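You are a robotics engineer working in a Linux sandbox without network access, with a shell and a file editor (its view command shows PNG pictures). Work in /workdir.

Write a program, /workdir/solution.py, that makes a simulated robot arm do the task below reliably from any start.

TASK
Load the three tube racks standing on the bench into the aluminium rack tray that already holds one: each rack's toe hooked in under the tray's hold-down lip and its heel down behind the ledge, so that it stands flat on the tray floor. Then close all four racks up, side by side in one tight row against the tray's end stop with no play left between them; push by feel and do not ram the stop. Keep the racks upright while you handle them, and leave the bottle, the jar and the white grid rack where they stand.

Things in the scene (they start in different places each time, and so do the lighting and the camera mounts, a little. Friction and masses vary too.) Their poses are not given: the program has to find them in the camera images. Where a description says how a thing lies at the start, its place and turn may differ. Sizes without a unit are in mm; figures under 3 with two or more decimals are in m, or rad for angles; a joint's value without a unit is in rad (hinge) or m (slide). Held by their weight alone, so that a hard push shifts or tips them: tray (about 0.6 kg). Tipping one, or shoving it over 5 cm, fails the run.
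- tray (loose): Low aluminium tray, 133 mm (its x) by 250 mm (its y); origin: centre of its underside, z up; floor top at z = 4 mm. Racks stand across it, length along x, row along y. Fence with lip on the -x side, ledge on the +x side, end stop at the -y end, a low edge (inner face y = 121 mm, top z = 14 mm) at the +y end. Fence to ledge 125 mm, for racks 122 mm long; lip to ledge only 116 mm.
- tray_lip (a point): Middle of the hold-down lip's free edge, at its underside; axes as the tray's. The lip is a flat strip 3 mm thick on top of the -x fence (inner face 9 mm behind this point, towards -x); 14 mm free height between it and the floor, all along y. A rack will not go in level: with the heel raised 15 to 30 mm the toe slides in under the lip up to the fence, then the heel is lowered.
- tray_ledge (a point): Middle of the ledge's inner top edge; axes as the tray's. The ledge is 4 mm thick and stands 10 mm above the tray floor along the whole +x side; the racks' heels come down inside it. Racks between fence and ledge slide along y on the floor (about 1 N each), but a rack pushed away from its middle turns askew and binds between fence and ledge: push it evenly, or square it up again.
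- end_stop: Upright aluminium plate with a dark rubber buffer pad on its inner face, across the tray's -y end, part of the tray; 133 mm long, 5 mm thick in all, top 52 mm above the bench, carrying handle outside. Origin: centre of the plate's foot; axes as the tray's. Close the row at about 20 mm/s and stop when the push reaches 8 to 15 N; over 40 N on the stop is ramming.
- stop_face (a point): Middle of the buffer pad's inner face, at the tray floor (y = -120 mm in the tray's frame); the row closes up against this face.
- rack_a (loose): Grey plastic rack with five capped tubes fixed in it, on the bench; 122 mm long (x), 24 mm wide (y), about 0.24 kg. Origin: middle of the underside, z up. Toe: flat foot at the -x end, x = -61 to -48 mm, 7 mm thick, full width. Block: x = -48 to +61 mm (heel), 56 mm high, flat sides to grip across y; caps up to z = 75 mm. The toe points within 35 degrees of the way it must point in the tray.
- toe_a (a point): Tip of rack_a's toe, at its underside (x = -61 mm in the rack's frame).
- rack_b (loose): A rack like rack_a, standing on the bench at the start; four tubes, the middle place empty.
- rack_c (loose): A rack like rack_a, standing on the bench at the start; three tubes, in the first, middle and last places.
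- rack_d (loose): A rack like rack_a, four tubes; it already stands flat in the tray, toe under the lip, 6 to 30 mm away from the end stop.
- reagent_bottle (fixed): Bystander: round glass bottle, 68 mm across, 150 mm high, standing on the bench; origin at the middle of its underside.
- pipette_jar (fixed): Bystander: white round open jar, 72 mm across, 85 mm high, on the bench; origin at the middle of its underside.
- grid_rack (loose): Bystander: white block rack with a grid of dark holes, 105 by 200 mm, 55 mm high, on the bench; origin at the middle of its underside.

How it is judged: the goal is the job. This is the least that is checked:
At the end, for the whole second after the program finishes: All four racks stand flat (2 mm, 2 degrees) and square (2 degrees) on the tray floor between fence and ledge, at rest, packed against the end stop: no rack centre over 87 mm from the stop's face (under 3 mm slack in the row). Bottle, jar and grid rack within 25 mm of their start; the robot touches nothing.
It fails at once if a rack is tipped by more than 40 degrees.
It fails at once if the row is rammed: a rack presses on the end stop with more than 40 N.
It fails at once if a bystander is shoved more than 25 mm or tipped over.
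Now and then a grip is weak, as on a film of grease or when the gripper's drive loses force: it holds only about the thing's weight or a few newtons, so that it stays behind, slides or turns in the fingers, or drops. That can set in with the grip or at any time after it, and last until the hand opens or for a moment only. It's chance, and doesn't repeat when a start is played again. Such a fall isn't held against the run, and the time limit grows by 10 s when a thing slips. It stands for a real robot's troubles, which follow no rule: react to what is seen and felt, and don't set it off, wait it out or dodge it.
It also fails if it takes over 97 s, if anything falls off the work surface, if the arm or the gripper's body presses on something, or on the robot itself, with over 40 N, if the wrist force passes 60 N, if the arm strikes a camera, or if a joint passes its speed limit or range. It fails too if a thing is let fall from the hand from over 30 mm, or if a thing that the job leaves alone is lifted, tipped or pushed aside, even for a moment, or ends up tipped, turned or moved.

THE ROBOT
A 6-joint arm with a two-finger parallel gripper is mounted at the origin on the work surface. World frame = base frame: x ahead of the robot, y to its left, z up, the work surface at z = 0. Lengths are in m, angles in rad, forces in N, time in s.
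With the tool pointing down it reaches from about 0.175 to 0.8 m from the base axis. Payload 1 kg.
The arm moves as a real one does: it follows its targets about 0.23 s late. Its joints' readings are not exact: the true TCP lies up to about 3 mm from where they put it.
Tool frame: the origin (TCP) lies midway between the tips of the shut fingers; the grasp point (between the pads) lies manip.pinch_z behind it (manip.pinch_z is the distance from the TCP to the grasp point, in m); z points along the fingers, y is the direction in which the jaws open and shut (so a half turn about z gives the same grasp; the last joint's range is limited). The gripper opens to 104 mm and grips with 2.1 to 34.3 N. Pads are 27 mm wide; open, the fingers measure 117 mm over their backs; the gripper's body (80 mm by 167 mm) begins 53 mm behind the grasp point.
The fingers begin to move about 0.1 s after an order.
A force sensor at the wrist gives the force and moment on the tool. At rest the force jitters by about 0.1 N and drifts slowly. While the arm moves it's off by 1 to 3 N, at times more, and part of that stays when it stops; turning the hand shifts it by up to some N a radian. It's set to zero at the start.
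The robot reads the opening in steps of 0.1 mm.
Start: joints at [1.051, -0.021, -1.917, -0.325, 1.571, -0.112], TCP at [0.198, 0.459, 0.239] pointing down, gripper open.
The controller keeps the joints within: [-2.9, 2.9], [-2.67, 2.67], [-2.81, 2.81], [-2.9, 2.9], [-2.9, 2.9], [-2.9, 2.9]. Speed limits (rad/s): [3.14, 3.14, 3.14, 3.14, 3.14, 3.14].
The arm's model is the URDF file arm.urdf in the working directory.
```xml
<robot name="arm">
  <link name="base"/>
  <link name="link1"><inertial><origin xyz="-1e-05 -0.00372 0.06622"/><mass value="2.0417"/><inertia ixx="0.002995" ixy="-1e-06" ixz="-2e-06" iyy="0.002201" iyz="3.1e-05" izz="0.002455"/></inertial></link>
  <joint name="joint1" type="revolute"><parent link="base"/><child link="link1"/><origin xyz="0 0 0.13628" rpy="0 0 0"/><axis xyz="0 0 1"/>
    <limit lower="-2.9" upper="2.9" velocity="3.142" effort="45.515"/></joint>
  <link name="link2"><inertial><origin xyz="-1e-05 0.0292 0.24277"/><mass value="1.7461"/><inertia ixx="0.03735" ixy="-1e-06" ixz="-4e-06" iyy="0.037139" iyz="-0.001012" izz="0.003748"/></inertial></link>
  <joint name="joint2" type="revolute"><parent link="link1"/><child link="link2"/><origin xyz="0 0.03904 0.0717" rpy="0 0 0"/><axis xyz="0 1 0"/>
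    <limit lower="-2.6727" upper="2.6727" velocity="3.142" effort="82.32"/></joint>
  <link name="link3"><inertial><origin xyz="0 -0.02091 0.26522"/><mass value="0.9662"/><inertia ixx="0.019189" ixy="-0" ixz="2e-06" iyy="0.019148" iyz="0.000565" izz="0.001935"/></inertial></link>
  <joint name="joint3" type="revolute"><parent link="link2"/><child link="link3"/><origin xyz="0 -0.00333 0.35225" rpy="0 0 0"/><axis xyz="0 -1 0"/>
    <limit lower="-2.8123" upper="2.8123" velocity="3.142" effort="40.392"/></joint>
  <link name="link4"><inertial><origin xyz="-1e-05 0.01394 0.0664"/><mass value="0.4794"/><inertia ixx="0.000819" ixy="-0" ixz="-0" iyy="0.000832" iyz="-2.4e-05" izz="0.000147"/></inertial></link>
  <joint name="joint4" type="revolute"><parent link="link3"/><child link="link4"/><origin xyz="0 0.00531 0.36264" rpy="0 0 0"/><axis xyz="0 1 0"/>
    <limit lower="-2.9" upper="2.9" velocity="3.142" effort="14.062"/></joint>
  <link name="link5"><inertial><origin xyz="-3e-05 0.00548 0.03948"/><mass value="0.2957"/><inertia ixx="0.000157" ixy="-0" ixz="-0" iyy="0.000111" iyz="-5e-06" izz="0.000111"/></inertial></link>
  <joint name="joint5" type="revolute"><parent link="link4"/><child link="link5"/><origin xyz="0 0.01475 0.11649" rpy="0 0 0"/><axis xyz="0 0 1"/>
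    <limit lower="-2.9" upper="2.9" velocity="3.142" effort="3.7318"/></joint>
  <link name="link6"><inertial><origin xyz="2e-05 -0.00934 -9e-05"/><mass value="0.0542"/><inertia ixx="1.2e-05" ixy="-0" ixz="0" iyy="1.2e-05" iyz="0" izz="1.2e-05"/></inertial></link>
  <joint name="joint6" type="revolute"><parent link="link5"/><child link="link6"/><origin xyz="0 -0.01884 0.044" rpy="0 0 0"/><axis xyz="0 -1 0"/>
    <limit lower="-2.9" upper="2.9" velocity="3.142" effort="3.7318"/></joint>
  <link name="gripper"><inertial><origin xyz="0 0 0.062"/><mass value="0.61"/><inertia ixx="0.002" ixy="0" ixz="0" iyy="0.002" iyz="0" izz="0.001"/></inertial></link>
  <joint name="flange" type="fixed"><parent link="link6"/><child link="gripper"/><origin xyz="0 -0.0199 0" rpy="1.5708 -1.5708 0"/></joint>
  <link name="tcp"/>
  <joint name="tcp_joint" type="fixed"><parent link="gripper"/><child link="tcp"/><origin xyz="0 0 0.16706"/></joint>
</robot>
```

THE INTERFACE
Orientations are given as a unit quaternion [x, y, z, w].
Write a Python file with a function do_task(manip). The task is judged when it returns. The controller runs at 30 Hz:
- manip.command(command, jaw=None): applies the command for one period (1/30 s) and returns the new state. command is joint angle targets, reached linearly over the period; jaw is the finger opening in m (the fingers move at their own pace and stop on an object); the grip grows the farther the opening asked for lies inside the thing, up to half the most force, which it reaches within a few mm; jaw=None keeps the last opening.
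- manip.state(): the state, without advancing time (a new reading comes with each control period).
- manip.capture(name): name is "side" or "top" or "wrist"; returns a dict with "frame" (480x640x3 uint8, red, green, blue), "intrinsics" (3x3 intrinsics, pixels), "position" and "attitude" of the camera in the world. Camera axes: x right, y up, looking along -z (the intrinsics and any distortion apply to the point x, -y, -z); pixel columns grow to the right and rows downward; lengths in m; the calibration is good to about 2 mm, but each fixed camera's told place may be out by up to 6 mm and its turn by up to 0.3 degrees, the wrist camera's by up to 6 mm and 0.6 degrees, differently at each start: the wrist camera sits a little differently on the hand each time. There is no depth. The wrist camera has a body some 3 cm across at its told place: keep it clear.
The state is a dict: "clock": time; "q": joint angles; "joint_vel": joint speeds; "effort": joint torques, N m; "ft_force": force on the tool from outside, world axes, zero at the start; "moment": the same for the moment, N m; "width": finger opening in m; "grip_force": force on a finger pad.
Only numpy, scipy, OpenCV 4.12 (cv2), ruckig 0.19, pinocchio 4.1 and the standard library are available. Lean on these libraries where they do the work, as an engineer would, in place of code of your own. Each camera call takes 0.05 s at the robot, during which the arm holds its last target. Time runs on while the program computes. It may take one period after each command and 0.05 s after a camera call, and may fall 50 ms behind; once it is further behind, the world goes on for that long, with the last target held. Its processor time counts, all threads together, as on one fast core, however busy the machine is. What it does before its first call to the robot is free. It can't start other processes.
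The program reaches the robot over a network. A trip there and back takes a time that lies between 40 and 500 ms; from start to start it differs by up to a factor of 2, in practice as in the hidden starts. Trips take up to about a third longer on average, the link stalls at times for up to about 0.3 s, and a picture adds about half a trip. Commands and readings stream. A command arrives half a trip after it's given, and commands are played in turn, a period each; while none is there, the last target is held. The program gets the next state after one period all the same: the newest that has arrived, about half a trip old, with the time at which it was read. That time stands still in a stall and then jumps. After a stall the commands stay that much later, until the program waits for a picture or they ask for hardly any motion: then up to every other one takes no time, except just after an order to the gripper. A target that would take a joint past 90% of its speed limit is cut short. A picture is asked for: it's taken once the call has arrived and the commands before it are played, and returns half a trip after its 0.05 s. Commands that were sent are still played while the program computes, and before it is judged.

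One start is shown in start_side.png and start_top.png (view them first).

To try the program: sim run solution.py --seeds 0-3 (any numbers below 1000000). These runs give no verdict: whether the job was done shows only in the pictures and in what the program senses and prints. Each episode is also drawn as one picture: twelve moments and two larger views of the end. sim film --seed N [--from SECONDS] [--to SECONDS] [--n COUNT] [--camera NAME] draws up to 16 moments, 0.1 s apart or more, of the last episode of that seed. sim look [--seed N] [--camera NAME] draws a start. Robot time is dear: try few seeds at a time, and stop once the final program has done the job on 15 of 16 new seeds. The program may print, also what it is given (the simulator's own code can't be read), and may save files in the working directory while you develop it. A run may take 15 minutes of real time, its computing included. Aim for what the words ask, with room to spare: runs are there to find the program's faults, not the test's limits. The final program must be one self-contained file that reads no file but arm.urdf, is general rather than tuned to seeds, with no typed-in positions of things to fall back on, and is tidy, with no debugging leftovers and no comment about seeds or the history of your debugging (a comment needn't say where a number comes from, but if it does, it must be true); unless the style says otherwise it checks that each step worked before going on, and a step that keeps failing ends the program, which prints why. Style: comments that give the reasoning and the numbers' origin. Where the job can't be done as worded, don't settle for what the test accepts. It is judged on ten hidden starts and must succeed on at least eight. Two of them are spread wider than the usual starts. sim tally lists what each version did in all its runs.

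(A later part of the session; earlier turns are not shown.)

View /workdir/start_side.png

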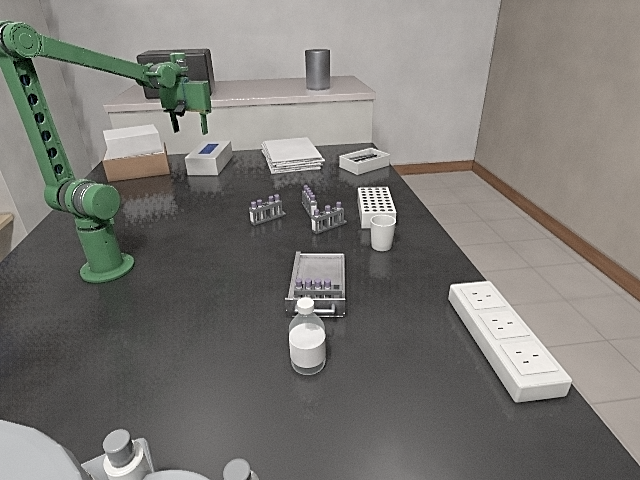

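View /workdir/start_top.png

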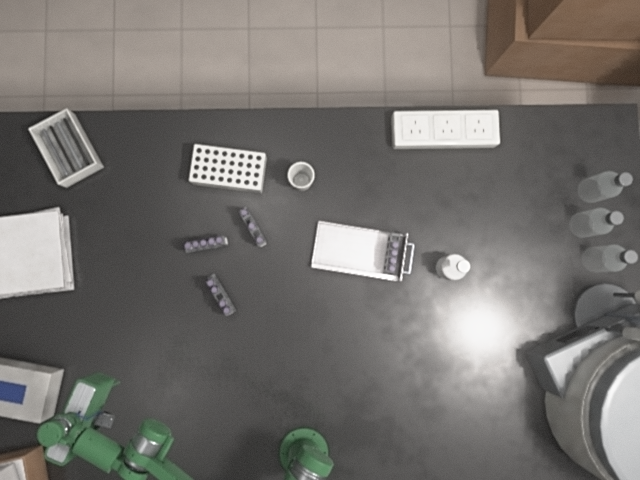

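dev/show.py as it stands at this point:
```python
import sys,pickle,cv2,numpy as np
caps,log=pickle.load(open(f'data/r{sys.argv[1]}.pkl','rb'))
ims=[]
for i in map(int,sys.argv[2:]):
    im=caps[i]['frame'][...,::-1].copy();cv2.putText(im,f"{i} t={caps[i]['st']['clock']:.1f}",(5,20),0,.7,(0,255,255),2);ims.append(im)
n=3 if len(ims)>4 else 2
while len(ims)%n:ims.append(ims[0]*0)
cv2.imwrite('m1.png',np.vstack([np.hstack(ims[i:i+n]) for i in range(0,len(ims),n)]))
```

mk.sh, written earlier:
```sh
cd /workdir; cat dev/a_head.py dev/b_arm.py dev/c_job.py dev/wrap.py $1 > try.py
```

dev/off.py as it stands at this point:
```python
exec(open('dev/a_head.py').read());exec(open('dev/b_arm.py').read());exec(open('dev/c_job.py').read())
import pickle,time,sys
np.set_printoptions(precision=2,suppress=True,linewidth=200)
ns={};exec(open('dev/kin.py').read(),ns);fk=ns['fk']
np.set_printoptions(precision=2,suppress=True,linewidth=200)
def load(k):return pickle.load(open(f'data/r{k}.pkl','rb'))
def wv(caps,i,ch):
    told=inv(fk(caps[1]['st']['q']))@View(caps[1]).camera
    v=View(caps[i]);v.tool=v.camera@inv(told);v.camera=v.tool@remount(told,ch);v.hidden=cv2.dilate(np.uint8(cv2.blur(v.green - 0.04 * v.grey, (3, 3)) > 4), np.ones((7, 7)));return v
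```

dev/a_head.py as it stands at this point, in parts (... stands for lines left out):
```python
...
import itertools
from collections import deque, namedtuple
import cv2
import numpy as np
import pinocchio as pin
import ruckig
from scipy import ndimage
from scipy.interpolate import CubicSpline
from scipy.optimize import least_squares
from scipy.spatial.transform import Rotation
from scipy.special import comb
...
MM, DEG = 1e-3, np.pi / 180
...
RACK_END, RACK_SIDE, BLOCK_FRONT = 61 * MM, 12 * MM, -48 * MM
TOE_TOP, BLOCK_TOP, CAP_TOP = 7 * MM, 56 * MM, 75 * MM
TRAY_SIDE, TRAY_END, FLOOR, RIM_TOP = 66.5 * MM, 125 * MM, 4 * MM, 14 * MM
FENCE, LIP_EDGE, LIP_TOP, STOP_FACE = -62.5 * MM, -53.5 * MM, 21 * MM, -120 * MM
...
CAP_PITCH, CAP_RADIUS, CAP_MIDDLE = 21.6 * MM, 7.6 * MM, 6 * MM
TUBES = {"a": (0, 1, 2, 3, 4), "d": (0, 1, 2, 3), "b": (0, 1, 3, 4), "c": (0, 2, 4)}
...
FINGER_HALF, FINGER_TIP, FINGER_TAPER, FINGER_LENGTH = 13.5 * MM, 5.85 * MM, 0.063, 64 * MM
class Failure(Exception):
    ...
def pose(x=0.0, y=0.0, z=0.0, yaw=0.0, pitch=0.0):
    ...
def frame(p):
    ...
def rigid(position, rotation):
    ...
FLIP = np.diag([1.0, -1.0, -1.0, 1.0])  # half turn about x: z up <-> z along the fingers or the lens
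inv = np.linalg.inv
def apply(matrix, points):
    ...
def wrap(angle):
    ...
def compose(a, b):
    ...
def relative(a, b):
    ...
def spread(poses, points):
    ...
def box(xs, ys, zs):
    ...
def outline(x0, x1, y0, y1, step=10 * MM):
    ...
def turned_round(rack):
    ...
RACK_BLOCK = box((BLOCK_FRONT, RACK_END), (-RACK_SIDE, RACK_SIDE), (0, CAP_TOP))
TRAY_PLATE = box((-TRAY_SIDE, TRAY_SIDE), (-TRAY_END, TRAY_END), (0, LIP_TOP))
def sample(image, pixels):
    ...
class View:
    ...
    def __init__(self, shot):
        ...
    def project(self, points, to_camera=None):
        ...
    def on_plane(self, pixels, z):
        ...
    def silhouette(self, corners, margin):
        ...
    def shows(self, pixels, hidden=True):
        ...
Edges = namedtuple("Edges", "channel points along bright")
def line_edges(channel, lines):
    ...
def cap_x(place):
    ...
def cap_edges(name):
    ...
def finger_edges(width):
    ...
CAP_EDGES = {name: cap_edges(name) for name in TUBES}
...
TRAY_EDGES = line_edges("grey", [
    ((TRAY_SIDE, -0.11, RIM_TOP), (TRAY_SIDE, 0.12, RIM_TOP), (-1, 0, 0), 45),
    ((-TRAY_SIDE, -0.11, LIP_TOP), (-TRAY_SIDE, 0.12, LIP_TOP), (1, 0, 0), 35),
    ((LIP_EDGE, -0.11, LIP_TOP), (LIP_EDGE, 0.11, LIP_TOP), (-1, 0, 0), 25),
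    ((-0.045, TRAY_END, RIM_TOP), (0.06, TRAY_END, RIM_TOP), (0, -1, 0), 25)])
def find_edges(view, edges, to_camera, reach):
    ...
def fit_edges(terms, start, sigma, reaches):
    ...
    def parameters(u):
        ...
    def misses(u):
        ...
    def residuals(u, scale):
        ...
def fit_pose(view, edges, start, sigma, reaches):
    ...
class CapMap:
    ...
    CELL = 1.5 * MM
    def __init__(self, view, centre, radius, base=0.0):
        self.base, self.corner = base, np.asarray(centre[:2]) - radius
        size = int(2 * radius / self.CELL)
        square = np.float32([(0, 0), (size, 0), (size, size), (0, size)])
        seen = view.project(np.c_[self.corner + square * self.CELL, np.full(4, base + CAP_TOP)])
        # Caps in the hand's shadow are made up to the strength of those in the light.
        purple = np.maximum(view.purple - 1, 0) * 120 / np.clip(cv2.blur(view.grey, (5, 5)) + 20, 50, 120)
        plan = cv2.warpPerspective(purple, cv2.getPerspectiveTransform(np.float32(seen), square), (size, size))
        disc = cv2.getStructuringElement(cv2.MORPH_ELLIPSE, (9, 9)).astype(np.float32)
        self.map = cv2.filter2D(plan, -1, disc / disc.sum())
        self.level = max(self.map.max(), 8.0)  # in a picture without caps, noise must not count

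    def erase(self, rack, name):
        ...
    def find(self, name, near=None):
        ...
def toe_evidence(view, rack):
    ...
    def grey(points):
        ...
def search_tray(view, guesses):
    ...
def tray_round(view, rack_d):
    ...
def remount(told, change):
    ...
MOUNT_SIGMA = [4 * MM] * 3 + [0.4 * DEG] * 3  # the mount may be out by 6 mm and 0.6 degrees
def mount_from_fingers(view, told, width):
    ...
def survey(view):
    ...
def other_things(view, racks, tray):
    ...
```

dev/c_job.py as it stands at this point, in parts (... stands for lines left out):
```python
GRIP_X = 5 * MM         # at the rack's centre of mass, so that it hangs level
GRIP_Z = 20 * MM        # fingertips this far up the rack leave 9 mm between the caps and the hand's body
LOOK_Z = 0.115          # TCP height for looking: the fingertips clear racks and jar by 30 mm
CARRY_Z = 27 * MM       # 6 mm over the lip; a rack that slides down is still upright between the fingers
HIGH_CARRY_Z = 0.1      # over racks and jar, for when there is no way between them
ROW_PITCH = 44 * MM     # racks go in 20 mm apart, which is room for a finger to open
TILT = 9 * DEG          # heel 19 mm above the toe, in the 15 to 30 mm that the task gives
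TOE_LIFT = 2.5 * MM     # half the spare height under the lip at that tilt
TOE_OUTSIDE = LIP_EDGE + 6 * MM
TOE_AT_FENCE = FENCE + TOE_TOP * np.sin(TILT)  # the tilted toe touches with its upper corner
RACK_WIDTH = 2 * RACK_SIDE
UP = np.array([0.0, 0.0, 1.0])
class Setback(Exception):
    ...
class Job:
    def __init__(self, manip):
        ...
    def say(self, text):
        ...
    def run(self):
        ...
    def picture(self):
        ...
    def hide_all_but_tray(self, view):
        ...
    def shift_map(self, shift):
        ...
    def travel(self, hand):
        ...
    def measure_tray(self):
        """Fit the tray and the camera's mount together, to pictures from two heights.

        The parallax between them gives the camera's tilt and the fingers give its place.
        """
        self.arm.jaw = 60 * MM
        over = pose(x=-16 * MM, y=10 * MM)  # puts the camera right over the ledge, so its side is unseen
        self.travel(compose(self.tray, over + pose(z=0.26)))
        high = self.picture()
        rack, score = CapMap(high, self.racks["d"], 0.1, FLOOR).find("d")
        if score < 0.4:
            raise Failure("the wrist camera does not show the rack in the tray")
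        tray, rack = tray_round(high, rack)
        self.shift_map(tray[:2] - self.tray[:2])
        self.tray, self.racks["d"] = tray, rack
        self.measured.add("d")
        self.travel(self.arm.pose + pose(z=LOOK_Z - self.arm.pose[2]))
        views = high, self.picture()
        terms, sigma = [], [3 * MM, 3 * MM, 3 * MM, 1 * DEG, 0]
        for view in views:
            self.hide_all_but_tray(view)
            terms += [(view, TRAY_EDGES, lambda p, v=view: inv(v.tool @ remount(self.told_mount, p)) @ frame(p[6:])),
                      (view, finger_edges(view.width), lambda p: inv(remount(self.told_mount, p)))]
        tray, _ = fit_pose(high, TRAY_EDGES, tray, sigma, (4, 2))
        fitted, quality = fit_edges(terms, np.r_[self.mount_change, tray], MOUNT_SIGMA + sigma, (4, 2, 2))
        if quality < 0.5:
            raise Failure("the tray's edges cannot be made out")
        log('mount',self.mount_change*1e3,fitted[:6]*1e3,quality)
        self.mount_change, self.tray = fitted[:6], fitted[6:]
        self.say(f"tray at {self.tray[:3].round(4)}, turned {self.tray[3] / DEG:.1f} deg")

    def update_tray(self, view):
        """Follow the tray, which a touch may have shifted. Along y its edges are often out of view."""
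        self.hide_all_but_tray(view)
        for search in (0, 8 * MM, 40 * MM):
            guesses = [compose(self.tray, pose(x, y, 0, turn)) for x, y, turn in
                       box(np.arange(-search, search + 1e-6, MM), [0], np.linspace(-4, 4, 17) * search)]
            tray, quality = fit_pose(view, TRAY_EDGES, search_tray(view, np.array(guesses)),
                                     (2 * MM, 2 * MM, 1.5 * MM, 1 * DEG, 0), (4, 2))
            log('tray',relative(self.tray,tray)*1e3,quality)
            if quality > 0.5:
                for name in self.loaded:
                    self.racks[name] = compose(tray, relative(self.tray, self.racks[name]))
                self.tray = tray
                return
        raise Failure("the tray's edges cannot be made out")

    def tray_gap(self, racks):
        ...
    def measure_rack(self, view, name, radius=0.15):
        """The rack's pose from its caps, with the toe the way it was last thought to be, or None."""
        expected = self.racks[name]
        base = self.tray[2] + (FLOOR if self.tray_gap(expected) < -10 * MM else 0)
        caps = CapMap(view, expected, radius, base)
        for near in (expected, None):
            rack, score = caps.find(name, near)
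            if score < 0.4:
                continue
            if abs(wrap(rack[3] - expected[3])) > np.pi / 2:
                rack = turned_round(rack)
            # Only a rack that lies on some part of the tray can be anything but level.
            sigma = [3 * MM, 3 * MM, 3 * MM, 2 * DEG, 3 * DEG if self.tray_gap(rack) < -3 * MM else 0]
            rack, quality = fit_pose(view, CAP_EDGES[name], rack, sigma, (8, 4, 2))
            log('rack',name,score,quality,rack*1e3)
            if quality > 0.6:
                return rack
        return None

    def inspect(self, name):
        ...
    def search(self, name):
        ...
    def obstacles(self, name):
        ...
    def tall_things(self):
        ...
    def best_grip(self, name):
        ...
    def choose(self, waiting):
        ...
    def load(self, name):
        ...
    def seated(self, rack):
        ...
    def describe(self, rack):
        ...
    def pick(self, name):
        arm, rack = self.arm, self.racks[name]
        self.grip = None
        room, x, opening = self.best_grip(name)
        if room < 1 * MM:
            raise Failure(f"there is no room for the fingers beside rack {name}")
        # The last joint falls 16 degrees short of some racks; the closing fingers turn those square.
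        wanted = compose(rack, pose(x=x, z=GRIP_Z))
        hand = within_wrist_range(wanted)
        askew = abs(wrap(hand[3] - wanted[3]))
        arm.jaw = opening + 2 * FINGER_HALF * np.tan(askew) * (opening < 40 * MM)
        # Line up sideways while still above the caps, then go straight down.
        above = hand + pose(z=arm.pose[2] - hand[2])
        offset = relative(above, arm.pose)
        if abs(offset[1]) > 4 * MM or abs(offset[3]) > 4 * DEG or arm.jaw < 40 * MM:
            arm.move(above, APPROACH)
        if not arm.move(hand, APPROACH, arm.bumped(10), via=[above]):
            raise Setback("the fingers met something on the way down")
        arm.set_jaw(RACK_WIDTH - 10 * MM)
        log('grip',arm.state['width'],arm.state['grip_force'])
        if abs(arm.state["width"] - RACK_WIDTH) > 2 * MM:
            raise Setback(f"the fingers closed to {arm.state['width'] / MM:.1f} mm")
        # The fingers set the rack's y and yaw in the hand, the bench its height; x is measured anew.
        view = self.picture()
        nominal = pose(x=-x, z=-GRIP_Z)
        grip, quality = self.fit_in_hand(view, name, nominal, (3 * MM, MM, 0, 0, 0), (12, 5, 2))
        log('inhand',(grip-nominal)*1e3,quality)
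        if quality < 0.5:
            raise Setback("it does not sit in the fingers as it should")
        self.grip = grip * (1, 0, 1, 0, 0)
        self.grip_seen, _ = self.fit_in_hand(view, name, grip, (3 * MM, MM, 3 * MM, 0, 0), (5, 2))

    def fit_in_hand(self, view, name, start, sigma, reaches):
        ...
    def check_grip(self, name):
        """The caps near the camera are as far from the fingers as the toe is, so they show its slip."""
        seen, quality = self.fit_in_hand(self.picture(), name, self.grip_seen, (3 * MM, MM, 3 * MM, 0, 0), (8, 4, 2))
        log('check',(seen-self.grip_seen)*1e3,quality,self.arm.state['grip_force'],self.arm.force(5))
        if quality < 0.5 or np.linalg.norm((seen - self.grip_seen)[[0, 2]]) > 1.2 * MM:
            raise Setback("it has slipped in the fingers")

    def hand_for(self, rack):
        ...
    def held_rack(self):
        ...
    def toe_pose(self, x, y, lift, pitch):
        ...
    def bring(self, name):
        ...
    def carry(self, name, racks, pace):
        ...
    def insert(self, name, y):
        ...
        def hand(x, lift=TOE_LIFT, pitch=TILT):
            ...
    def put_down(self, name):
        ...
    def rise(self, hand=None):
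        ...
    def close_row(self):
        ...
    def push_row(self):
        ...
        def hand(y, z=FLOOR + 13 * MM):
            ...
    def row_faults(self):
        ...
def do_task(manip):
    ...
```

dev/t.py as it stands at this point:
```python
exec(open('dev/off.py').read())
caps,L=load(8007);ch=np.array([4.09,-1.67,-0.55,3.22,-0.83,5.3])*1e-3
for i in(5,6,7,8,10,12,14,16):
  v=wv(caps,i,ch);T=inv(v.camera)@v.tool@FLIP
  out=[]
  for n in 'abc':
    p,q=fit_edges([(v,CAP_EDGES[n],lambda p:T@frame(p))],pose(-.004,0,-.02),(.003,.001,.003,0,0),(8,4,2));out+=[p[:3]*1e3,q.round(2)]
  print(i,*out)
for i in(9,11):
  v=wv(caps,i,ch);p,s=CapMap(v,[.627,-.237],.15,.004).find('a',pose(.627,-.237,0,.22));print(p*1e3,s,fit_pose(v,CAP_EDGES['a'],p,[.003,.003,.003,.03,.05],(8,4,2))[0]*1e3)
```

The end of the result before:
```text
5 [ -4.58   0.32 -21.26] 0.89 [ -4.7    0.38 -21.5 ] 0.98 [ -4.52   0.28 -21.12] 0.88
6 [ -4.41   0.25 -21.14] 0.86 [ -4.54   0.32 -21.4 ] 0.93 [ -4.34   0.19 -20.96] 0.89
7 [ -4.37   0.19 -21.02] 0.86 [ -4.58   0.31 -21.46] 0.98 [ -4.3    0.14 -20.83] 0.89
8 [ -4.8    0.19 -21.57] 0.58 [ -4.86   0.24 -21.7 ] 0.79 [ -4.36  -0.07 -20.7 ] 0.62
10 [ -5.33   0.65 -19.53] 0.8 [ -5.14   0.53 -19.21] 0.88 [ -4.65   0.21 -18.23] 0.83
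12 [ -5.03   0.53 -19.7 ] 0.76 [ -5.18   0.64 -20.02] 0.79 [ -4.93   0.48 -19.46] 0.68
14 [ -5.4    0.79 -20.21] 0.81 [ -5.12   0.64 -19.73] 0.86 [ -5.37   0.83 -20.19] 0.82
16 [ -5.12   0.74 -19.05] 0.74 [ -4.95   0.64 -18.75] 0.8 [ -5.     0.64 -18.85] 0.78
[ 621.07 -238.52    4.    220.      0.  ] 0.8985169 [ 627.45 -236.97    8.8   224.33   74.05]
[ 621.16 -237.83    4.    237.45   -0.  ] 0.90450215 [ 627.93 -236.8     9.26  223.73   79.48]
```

```bash
cd /workdir; python3 - <<'E'
s=open('dev/a_head.py').read()
s=s.replace('''        seen = view.project(np.c_[self.corner + square * self.CELL, np.full(4, base + CAP_TOP)])''','''        height = base + CAP_TOP - 6 * MM  # half way down a cap, since its flank shows too
        seen = view.project(np.c_[self.corner + square * self.CELL, np.full(4, height)])''')
open('dev/a_head.py','w').write(s)
s=open('dev/c_job.py').read()
s=s.replace("rack, sigma, (8, 4, 2))","rack, sigma, (10, 5, 2))")
s=s.replace('''        if quality < 0.5 or np.linalg.norm((seen - self.grip_seen)[[0, 2]]) > 1.2 * MM:''','''        x, _, z, _, _ = seen - self.grip_seen
        # Across the line of sight, 25 degrees off the vertical, this repeats to 0.2 mm; along it to 1 mm.
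        across = x * np.cos(25 * DEG) - z * np.sin(25 * DEG)
        if quality < 0.35 or abs(across) > 0.7 * MM or np.hypot(x, z) > 3 * MM:''')
s=s.replace('''        if quality < 0.5:
            raise Setback("it does not''','''        if quality < 0.35:
            raise Setback("it does not''')
s=s.replace("            if quality > 0.6:\n                return rack","            if quality > 0.5:\n                return rack")
open('dev/c_job.py','w').write(s)
E
sh dev/mk.sh; sim run try.py --seeds 1
```

```text
seed 1: ran (73.4 s, 0.65 s of it while the program computed)
  peaks (forces smoothed over 0.04 s; joint_speed as a share of its limit): {'wrist_N': 22.84, 'joint_speed': 0.61}
  printed:
          . 3.8 #3 mount [ 3.7  -2.32  0.11 -1.26  1.22  2.89] [ 3.99 -1.7  -0.54  3.33 -0.45  4.17] 0.969
      3.8 s  tray at [ 0.61 -0.19  0.  ], turned 12.6 deg
          . 5.5 #4 rack a 0.861 1.0 [ 550.31   29.53    1.49 2047.99    0.  ]
          . 5.5 #4 toe 0.26 [0.03 0.01 0.02]
          . 7.6 #4 grip 0.024 17.147
          . 7.7 #5 inhand [ 1.11 -0.1   0.    0.    0.  ] 0.793
          . 8.7 #6 check [ 0.13 -0.06  0.06  0.    0.  ] 0.839 17.147 [ 0.23  0.73 -2.56]
          . 10.9 #7 check [-0.81  0.34 -1.45  0.    0.  ] 0.714 17.147 [-0.2   0.15 -2.5 ]
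          . 14.4 #8 check [ 0.34 -0.47  0.69  0.    0.  ] 0.697 17.147 [-0.49  0.07 -2.52]
          . 17.7 #8 fence False False -1.814
          . 18.1 #9 check [-0.52  0.11 -0.81  0.    0.  ] 0.794 17.147 [ 1.15  1.05 -2.53]
          . 19.7 #9 floor True [ 0.54 -0.43 -0.05]
          . 21.1 #10 rack a 0.903 1.0 [ 614.86 -241.37    4.51  222.28   -4.29]
          . 21.1 #10 tray [-2.27  0.02 -0.49 -8.26  0.  ] 1.0
     21.1 s  rack a stands in the tray: +0.3 mm off centre, 70.0 mm from the stop, -1.3 mm off the floor, turned +0.6, tilted -0.2 deg
          . 22.8 #11 rack c 0.873 1.0 [ 430.88  129.16    0.88 1925.36    0.  ]
          . 22.8 #11 toe 0.189 [0.03 0.04 0.01]
          . 24.9 #11 grip 0.024 17.143
          . 25.0 #12 inhand [1.1  0.07 0.   0.   0.  ] 0.718
          . 26.1 #13 check [ 0.66 -0.34  1.09  0.    0.  ] 0.805 17.143 [ 0.76  0.4  -1.73]
          . 28.4 #14 check [ 0.5  -0.36  0.86  0.    0.  ] 0.721 17.143 [-0.1  -0.2  -1.89]
          . 30.8 #15 check [ 0.68 -0.64  1.31  0.    0.  ] 0.705 17.143 [-0.62  0.07 -1.75]
          . 33.8 #15 fence True True -0.279
          . 34.3 #16 check [ 0.45 -0.44  0.93  0.    0.  ] 0.778 17.143 [-0.13  0.06 -1.77]
          . 35.9 #16 floor True [ 0.35  0.32 -0.12]
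          . 37.3 #17 rack c 0.878 1.0 [ 605.45 -198.61    4.77  212.57    5.17]
          . 37.3 #17 tray [-1.21 -0.65  0.07 -0.23  0.  ] 1.0
     37.3 s  rack c stands in the tray: +1.3 mm off centre, 114.4 mm from the stop, -1.1 mm off the floor, turned +0.0, tilted +0.3 deg
          . 39.2 #18 rack b 0.918 0.988 [ 503.59  341.56    1.29 1554.89    0.  ]
          . 39.2 #18 toe 0.2 [0.04 0.06 0.01]
          . 41.4 #18 grip 0.024 17.121
          . 41.5 #19 inhand [0.47 0.15 0.   0.   0.  ] 1.0
          . 42.6 #20 check [0.81 0.25 0.03 0.   0.  ] 0.029 9.78 [ 0.08  0.29 -0.53]
     42.6 s  rack b: it has slipped in the fingers
          . 45.0 #21 rack b 0.896 1.0 [ 509.81  343.04    1.29 1550.26    0.  ]
          . 47.7 #21 grip 0.024 17.138
          . 47.8 #22 inhand [0.15 0.21 0.   0.   0.  ] 1.0
          . 48.8 #23 check [-0.06  0.02 -0.15  0.    0.  ] 1.0 17.137 [ 0.4   0.22 -2.78]
          . 51.3 #24 check [-0.25  0.01 -0.52  0.    0.  ] 0.976 17.136 [-0.57  0.11 -2.94]
          . 53.4 #25 check [-0.4   0.06 -0.76  0.    0.  ] 0.93 17.136 [-0.64 -0.2  -2.49]
          . 56.6 #25 fence False True -1.343
          . 57.1 #26 check [-0.2  -0.05 -0.37  0.    0.  ] 1.0 17.136 [ 0.87  0.46 -3.08]
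          . 58.9 #26 floor True [ 0.8  -0.27 -0.39]
          . 60.2 #27 rack b 0.907 1.0 [ 593.99 -156.57    4.49  211.81   -3.8 ]
          . 60.2 #27 tray [-1.28  0.06  0.25  6.31  0.  ] 1.0
     60.2 s  rack b stands in the tray: +0.5 mm off centre, 157.9 mm from the stop, -1.7 mm off the floor, turned -0.4, tilted -0.2 deg
          . 69.8 #27 push 3.362 [-0.02 -6.04 -0.01]
          . 71.8 #28 tray [-0.73  0.   -0.27 -1.36  0.  ] 1.0
          . 71.8 #28 rack d 0.85 0.038 [ 625.88 -308.91    6.07  234.66   -0.07]
          . 71.8 #28 rack d 0.861 0.0 [ 577.82 -261.96    5.89 4948.01    0.  ]
    stopped: rack d cannot be made out in the row
    REC 8007
seed 1 drawn, picture: /workdir/pics/film_29_1.png
1 run
```

```bash
cd /workdir; python3 dev/show.py 8007 10 20 21 26 27 28; cat > dev/plot.py <<'E'
exec(open('dev/off.py').read())
caps,L=load(sys.argv[1]);yaw=float(sys.argv[2])*DEG;Rm=frame(pose(yaw=yaw))[:3,:3]
for a,b,st in zip(*[iter(map(float,sys.argv[3:]))]*3):
  for c,j,s in [x for x in L if a<=x[2]['clock']<=b][::int(st)]:
    print(f"{s['clock']:.2f}",fk(c)[:3,3]@Rm*1e3,fk(s['q'])[:3,3]@Rm*1e3,s['ft_force']@Rm,s['moment']@Rm,round(s['width']*1e3,1),round(s['grip_force'],1))
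  print()
E
python3 dev/plot.py 8007 12.5 16.4 20.2 3 41.2 43.6 3 63 70 6
```

View /workdir/m1.png

View /workdir/pics/film_29_1.png

```text
16.41 [ 551.56 -368.16   38.73] [ 551.32 -369.13   38.73] [-0.63 -0.01 -2.58] [-0.02  0.16 -0.01] 23.9 17.1
16.51 [ 550.7  -368.16   38.73] [ 551.59 -368.72   38.75] [-0.75 -0.13 -2.79] [-0.03  0.15 -0.01] 23.9 17.1
16.61 [ 550.28 -368.16   38.73] [ 551.61 -368.27   38.71] [-0.55  0.09 -2.61] [-0.02  0.15  0.  ] 23.9 17.1
16.70 [ 549.78 -368.16   38.73] [ 551.4  -367.86   38.66] [-0.81  0.24 -2.54] [-0.02  0.15 -0.01] 23.9 17.1
16.81 [ 549.28 -368.16   38.73] [ 551.13 -367.53   38.71] [-0.69  0.25 -2.56] [-0.01  0.15 -0.  ] 23.9 17.1
16.91 [ 548.78 -368.16   38.73] [ 550.93 -367.25   38.81] [-0.16 -0.14 -2.9 ] [-0.04  0.07 -0.  ] 23.9 17.1
17.01 [ 548.28 -368.16   38.73] [ 550.94 -366.57   38.89] [-0.33 -0.04 -2.55] [-0.04  0.11 -0.01] 23.9 17.1
17.11 [ 547.78 -368.16   38.73] [ 550.81 -366.4    39.09] [ 0.41 -0.12 -2.66] [-0.07 -0.06  0.  ] 23.9 17.1
17.20 [ 547.67 -368.16   38.73] [ 550.4  -366.59   39.22] [ 1.26  0.46 -3.25] [-0.01 -0.21 -0.  ] 23.9 17.1
17.30 [ 548.03 -368.16   38.73] [ 549.48 -366.94   39.11] [ 1.09  0.52 -2.74] [ 0.05 -0.19 -0.01] 23.9 17.1
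17.41 [ 547.95 -368.16   38.73] [ 548.63 -367.49   38.95] [ 0.94  0.36 -2.94] [ 0.05 -0.16 -0.02] 23.9 17.1
17.51 [ 547.95 -368.16   38.73] [ 548.4  -367.77   38.93] [ 1.27  0.45 -2.98] [ 0.06 -0.18 -0.02] 23.9 17.1
17.60 [ 547.95 -368.16   38.73] [ 548.22 -367.94   38.87] [ 1.24  0.46 -2.53] [ 0.06 -0.18 -0.02] 23.9 17.1
17.70 [ 548.33 -368.16   38.73] [ 548.11 -368.04   38.85] [ 1.31  0.71 -2.81] [ 0.06 -0.18 -0.02] 23.9 17.1
17.81 [ 549.2  -368.16   38.73] [ 548.05 -368.14   38.85] [ 1.21  0.65 -2.54] [ 0.06 -0.18 -0.02] 23.9 17.1
17.91 [ 548.44 -368.16   38.73] [ 548.05 -368.13   38.83] [ 1.31  0.71 -2.56] [ 0.07 -0.18 -0.02] 23.9 17.1
18.00 [ 548.64 -368.16   38.73] [ 548.02 -368.16   38.83] [ 1.31  0.85 -2.49] [ 0.07 -0.2  -0.03] 23.9 17.1
18.28 [ 548.73 -368.16   38.47] [ 547.91 -368.45   38.9 ] [ 0.88  0.35 -2.43] [ 0.02 -0.11 -0.01] 23.9 17.1
18.38 [ 549.35 -368.13   36.64] [ 547.95 -368.65   39.05] [ 0.45  0.47 -2.52] [ 0.02 -0.05 -0.01] 23.9 17.1
18.48 [ 550.48 -368.03   33.27] [ 547.99 -368.9    39.05] [ 0.08  0.18 -2.28] [ 0.01 -0.03 -0.01] 23.9 17.1
18.58 [ 551.57 -368.     30.08] [ 548.36 -369.05   37.97] [-0.1   0.32 -2.56] [-0.    0.01  0.  ] 23.9 17.1
18.68 [ 552.47 -368.05   27.51] [ 549.01 -369.13   35.72] [-0.03 -0.28 -2.22] [-0.01  0.01 -0.01] 23.9 17.1
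18.78 [ 552.89 -368.13   26.35] [ 549.79 -369.24   32.9 ] [-0.94  0.93 -2.1 ] [-0.    0.01 -0.01] 23.9 17.1
18.88 [ 552.67 -368.16   27.02] [ 550.55 -369.31   30.15] [-0.52 -0.17 -2.1 ] [-0.01  0.03 -0.01] 23.9 17.1
18.98 [ 552.52 -368.15   27.46] [ 551.29 -369.16   28.35] [-0.24  0.34 -2.58] [-0.02 -0.    0.  ] 23.9 17.1
19.07 [ 552.57 -368.15   27.33] [ 552.18 -368.44   27.52] [-0.56 -0.32 -2.81] [-0.02 -0.   -0.  ] 23.9 17.1
19.18 [ 552.57 -368.15   26.58] [ 552.29 -368.33   27.35] [-0.73 -0.1  -2.51] [-0.01  0.   -0.01] 23.9 17.1
19.28 [ 552.57 -368.15   25.93] [ 552.35 -368.32   27.32] [-0.47  0.04 -2.62] [-0.02 -0.    0.  ] 23.9 17.1
19.38 [ 552.57 -368.15   25.49] [ 552.38 -368.24   27.01] [-0.4  -0.19 -2.53] [-0.02  0.01  0.  ] 23.9 17.1
19.48 [ 552.57 -368.15   24.99] [ 552.45 -368.21   26.54] [-0.44 -0.44 -2.36] [-0.02 -0.01 -0.01] 23.9 17.1
19.58 [ 552.57 -368.15   24.49] [ 552.68 -368.4    26.4 ] [-0.69 -0.1  -1.5 ] [-0.01 -0.01 -0.01] 23.9 17.1
19.68 [ 552.57 -368.15   23.99] [ 552.9  -368.61   26.31] [-1.24  0.39 -0.48] [ 0.03 -0.04  0.02] 23.9 17.1
19.78 [ 552.57 -368.15   24.72] [ 553.2  -368.77   26.24] [-1.24  0.05  0.49] [ 0.03 -0.02  0.01] 23.9 17.1
19.88 [ 552.57 -368.15   24.72] [ 553.42 -368.93   26.16] [-1.27  0.38  1.35] [ 0.04 -0.03  0.01] 23.9 17.1
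19.98 [ 552.57 -368.15   24.72] [ 553.06 -369.01   25.62] [-0.74  0.12  0.04] [-0.01 -0.   -0.  ] 31.7 0.0
20.08 [ 552.54 -368.13   30.75] [ 553.17 -368.81   25.49] [-0.79  0.08  0.01] [-0.02  0.01  0.  ] 33.8 0.0
20.18 [ 552.03 -367.9    51.95] [ 553.11 -368.7    25.39] [-0.61  0.28  0.15] [-0.02 -0.   -0.01] 33.9 0.0

41.22 [566.74 229.33  21.29] [566.99 228.76  21.54] [0.61 0.02 0.11] [-0.    0.01 -0.01] 30.4 0.0
41.32 [566.74 229.33  21.29] [566.99 228.8   21.5 ] [ 0.13 -0.04  0.68] [-0.01  0.02 -0.01] 23.9 17.1
41.42 [566.74 229.33  21.29] [567.   228.76  21.49] [-0.06  0.19  1.1 ] [-0.01  0.01 -0.01] 23.9 14.5
41.83 [566.74 229.33  22.34] [566.98 228.89  21.41] [ 0.67 -0.62  1.03] [-0.13 -0.14  0.  ] 23.9 9.8
41.92 [566.69 229.32  29.9 ] [566.92 229.02  21.37] [ 0.68 -0.65  1.12] [-0.14 -0.15  0.  ] 23.9 9.8
42.02 [566.6  229.29  41.13] [566.81 229.16  21.34] [ 1.02 -0.02  1.25] [-0.08 -0.24  0.  ] 23.9 9.8
42.12 [566.62 229.3   49.29] [565.3  229.11  22.86] [ 0.19  0.05 -1.06] [-0.02 -0.11 -0.01] 23.9 9.8
42.23 [566.71 229.32  52.59] [565.11 229.05  30.14] [ 0.26 -0.21 -0.44] [-0.04 -0.09  0.01] 23.9 9.8
42.32 [566.75 229.34  49.55] [565.33 229.65  38.29] [ 1.01 -0.17  0.03] [-0.01  0.03 -0.01] 23.9 9.8
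42.42 [566.74 229.33  48.35] [565.65 230.57  45.47] [-0.52  0.36 -0.67] [ 0.    0.09 -0.01] 23.9 9.8
42.52 [566.74 229.33  48.91] [565.54 231.65  48.41] [ 0.5   0.3  -0.66] [-0.02  0.03 -0.  ] 23.9 9.8
42.79 [566.74 229.33  48.53] [565.88 231.2   48.67] [-0.15  0.44 -1.03] [ 0.09  0.03 -0.01] 23.9 9.8
42.90 [566.73 229.33  45.84] [566.21 230.41  48.7 ] [-0.08  0.75 -0.97] [0.08 0.04 0.  ] 23.9 9.8
43.00 [566.71 229.32  40.18] [566.4  229.91  48.68] [ 0.08  0.5  -0.75] [ 0.1   0.02 -0.  ] 23.9 17.1
43.10 [566.69 229.32  34.43] [567.13 229.53  48.63] [-1.01  0.34  0.21] [-0.01  0.17  0.  ] 23.9 17.1
43.20 [566.7  229.32  29.33] [569.45 229.95  48.58] [-2.81 -0.44  9.86] [-0.23  0.84  0.  ] 23.9 17.2
43.29 [566.74 229.33  35.09] [572.32 230.51  48.38] [-4.01 -0.94 16.32] [-0.32  1.08 -0.02] 23.9 17.3
43.40 [566.74 229.33  35.09] [576.33 231.26  48.18] [-4.96 -1.78 21.49] [-0.33  1.06 -0.04] 23.9 17.4
43.50 [566.74 229.33  35.09] [572.71 229.85  41.84] [0.21 0.31 0.25] [-0.   -0.04  0.  ] 29.7 0.3
43.59 [566.74 229.33  35.09] [569.38 228.02  36.74] [-0.13  0.24  0.22] [-0.01  0.02  0.  ] 35.0 0.0

63.03 [ 550.53 -250.35   14.54] [ 549.49 -251.03   14.3 ] [0.23 0.33 0.24] [ 0.17  0.   -0.01] 58.9 0.0
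63.23 [ 550.53 -250.35   14.54] [ 549.82 -251.62   14.65] [0.64 0.52 0.2 ] [ 0.17  0.01 -0.01] 58.9 0.0
63.42 [ 550.52 -254.78   14.54] [ 550.02 -251.41   14.57] [0.34 0.49 0.27] [ 0.17  0.01 -0.01] 58.9 0.0
63.63 [ 550.52 -258.79   14.54] [ 551.11 -251.5    14.59] [0.47 0.49 0.57] [ 0.17 -0.    0.  ] 58.9 0.0
63.83 [ 550.52 -262.79   14.54] [ 551.26 -255.04   14.56] [0.9  1.23 0.45] [0.17 0.   0.01] 58.9 0.0
64.03 [ 550.52 -266.79   14.54] [ 550.94 -259.92   14.52] [0.61 1.15 0.26] [ 0.27  0.   -0.01] 58.9 0.4
64.23 [ 550.52 -270.79   14.54] [ 550.63 -264.53   14.52] [0.05 0.97 0.73] [0.28 0.   0.  ] 58.9 0.4
64.43 [ 550.52 -274.79   14.54] [ 550.53 -268.76   14.54] [0.2  1.14 0.73] [0.28 0.01 0.  ] 58.9 0.4
64.63 [ 550.52 -278.79   14.54] [ 550.5  -272.8    14.52] [1.11 1.4  0.45] [ 0.29  0.01 -0.01] 58.9 0.4
64.83 [ 550.52 -282.79   14.54] [ 550.51 -276.64   14.53] [0.63 1.68 1.23] [ 0.29 -0.   -0.01] 58.9 0.4
65.03 [ 550.52 -286.79   14.54] [ 550.62 -280.56   14.53] [0.41 1.58 0.96] [ 0.35  0.02 -0.01] 58.9 0.6
65.23 [ 550.52 -290.79   14.54] [ 550.6  -284.67   14.54] [0.51 1.64 0.49] [ 0.35  0.   -0.  ] 58.9 0.6
65.42 [ 550.52 -294.79   14.54] [ 550.56 -288.61   14.55] [0.51 1.58 0.55] [ 0.35  0.01 -0.01] 58.9 0.6
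65.63 [ 550.52 -298.79   14.54] [ 550.56 -292.78   14.54] [0.68 1.67 0.36] [ 0.36  0.   -0.01] 58.9 0.6
65.83 [ 550.52 -302.79   14.54] [ 550.55 -296.75   14.53] [-0.33  2.13  0.78] [ 0.4   0.04 -0.01] 58.9 0.8
66.03 [ 550.52 -306.79   14.54] [ 550.7  -300.49   14.55] [0.22 1.86 0.49] [ 0.45  0.02 -0.02] 58.9 0.9
66.22 [ 550.52 -310.79   14.54] [ 550.65 -304.45   14.56] [0.17 2.19 0.59] [ 0.45  0.   -0.  ] 58.9 0.9
66.43 [ 550.52 -314.79   14.54] [ 550.57 -308.76   14.56] [0.7  2.4  0.77] [ 0.45  0.01 -0.01] 58.9 0.9
66.63 [ 550.52 -318.79   14.54] [ 550.52 -312.8    14.54] [0.25 2.64 0.59] [ 0.44  0.01 -0.  ] 58.9 0.9
66.83 [ 550.52 -322.79   14.54] [ 550.65 -316.33   14.52] [-0.03  3.19  0.97] [ 0.53  0.04 -0.03] 58.9 1.2
67.03 [ 550.52 -326.79   14.54] [ 550.67 -320.37   14.53] [0.16 3.04 1.19] [ 0.54 -0.   -0.01] 58.9 1.2
67.22 [ 550.53 -328.22   14.54] [ 550.6  -324.53   14.54] [0.61 2.65 0.99] [ 0.54  0.   -0.01] 58.9 1.2
67.43 [ 550.53 -327.62   14.54] [ 550.48 -327.6    14.57] [0.45 2.59 0.76] [ 0.5  -0.01  0.01] 58.9 1.2
67.63 [ 550.53 -329.02   14.54] [ 550.49 -327.65   14.54] [0.32 2.83 0.76] [ 0.52  0.01 -0.  ] 58.9 1.2
67.83 [ 550.53 -329.96   14.54] [ 550.53 -328.4    14.54] [0.71 3.08 1.24] [ 0.53  0.01 -0.01] 58.9 1.2
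68.03 [ 550.53 -330.96   14.54] [ 550.54 -329.45   14.54] [0.72 3.12 1.14] [ 0.52  0.01 -0.01] 58.9 1.2
68.23 [ 550.53 -331.96   14.54] [ 550.54 -330.45   14.55] [0.64 3.06 1.3 ] [ 0.53  0.   -0.02] 58.9 1.2
68.43 [ 550.53 -332.96   14.54] [ 550.63 -331.08   14.51] [0.02 4.01 1.68] [ 0.65  0.11 -0.07] 58.9 1.7
68.62 [ 550.53 -333.96   14.54] [ 550.71 -332.12   14.53] [0.3  3.98 1.7 ] [ 0.66  0.05 -0.05] 58.9 1.7
68.83 [ 550.53 -334.96   14.54] [ 550.7  -333.2    14.51] [0.12 3.69 1.38] [ 0.67  0.02 -0.01] 58.9 1.7
69.03 [ 550.53 -335.96   14.54] [ 550.65 -334.33   14.53] [0.72 3.7  1.38] [ 0.66 -0.02 -0.01] 58.9 1.7
69.22 [ 550.53 -336.96   14.54] [ 550.56 -335.37   14.53] [0.51 3.91 1.79] [ 0.67 -0.02 -0.  ] 58.9 1.7
69.43 [ 550.53 -336.56   14.54] [ 550.52 -336.45   14.54] [0.16 3.73 1.61] [ 0.66 -0.02 -0.01] 58.9 1.7
69.63 [ 550.53 -336.62   14.54] [ 550.49 -336.65   14.54] [0.43 3.73 1.58] [ 0.66 -0.02 -0.01] 58.9 1.7
69.83 [ 550.53 -335.63   14.54] [ 550.51 -336.67   14.55] [0.4 3.7 1.3] [ 0.66 -0.03 -0.01] 58.9 1.7
```

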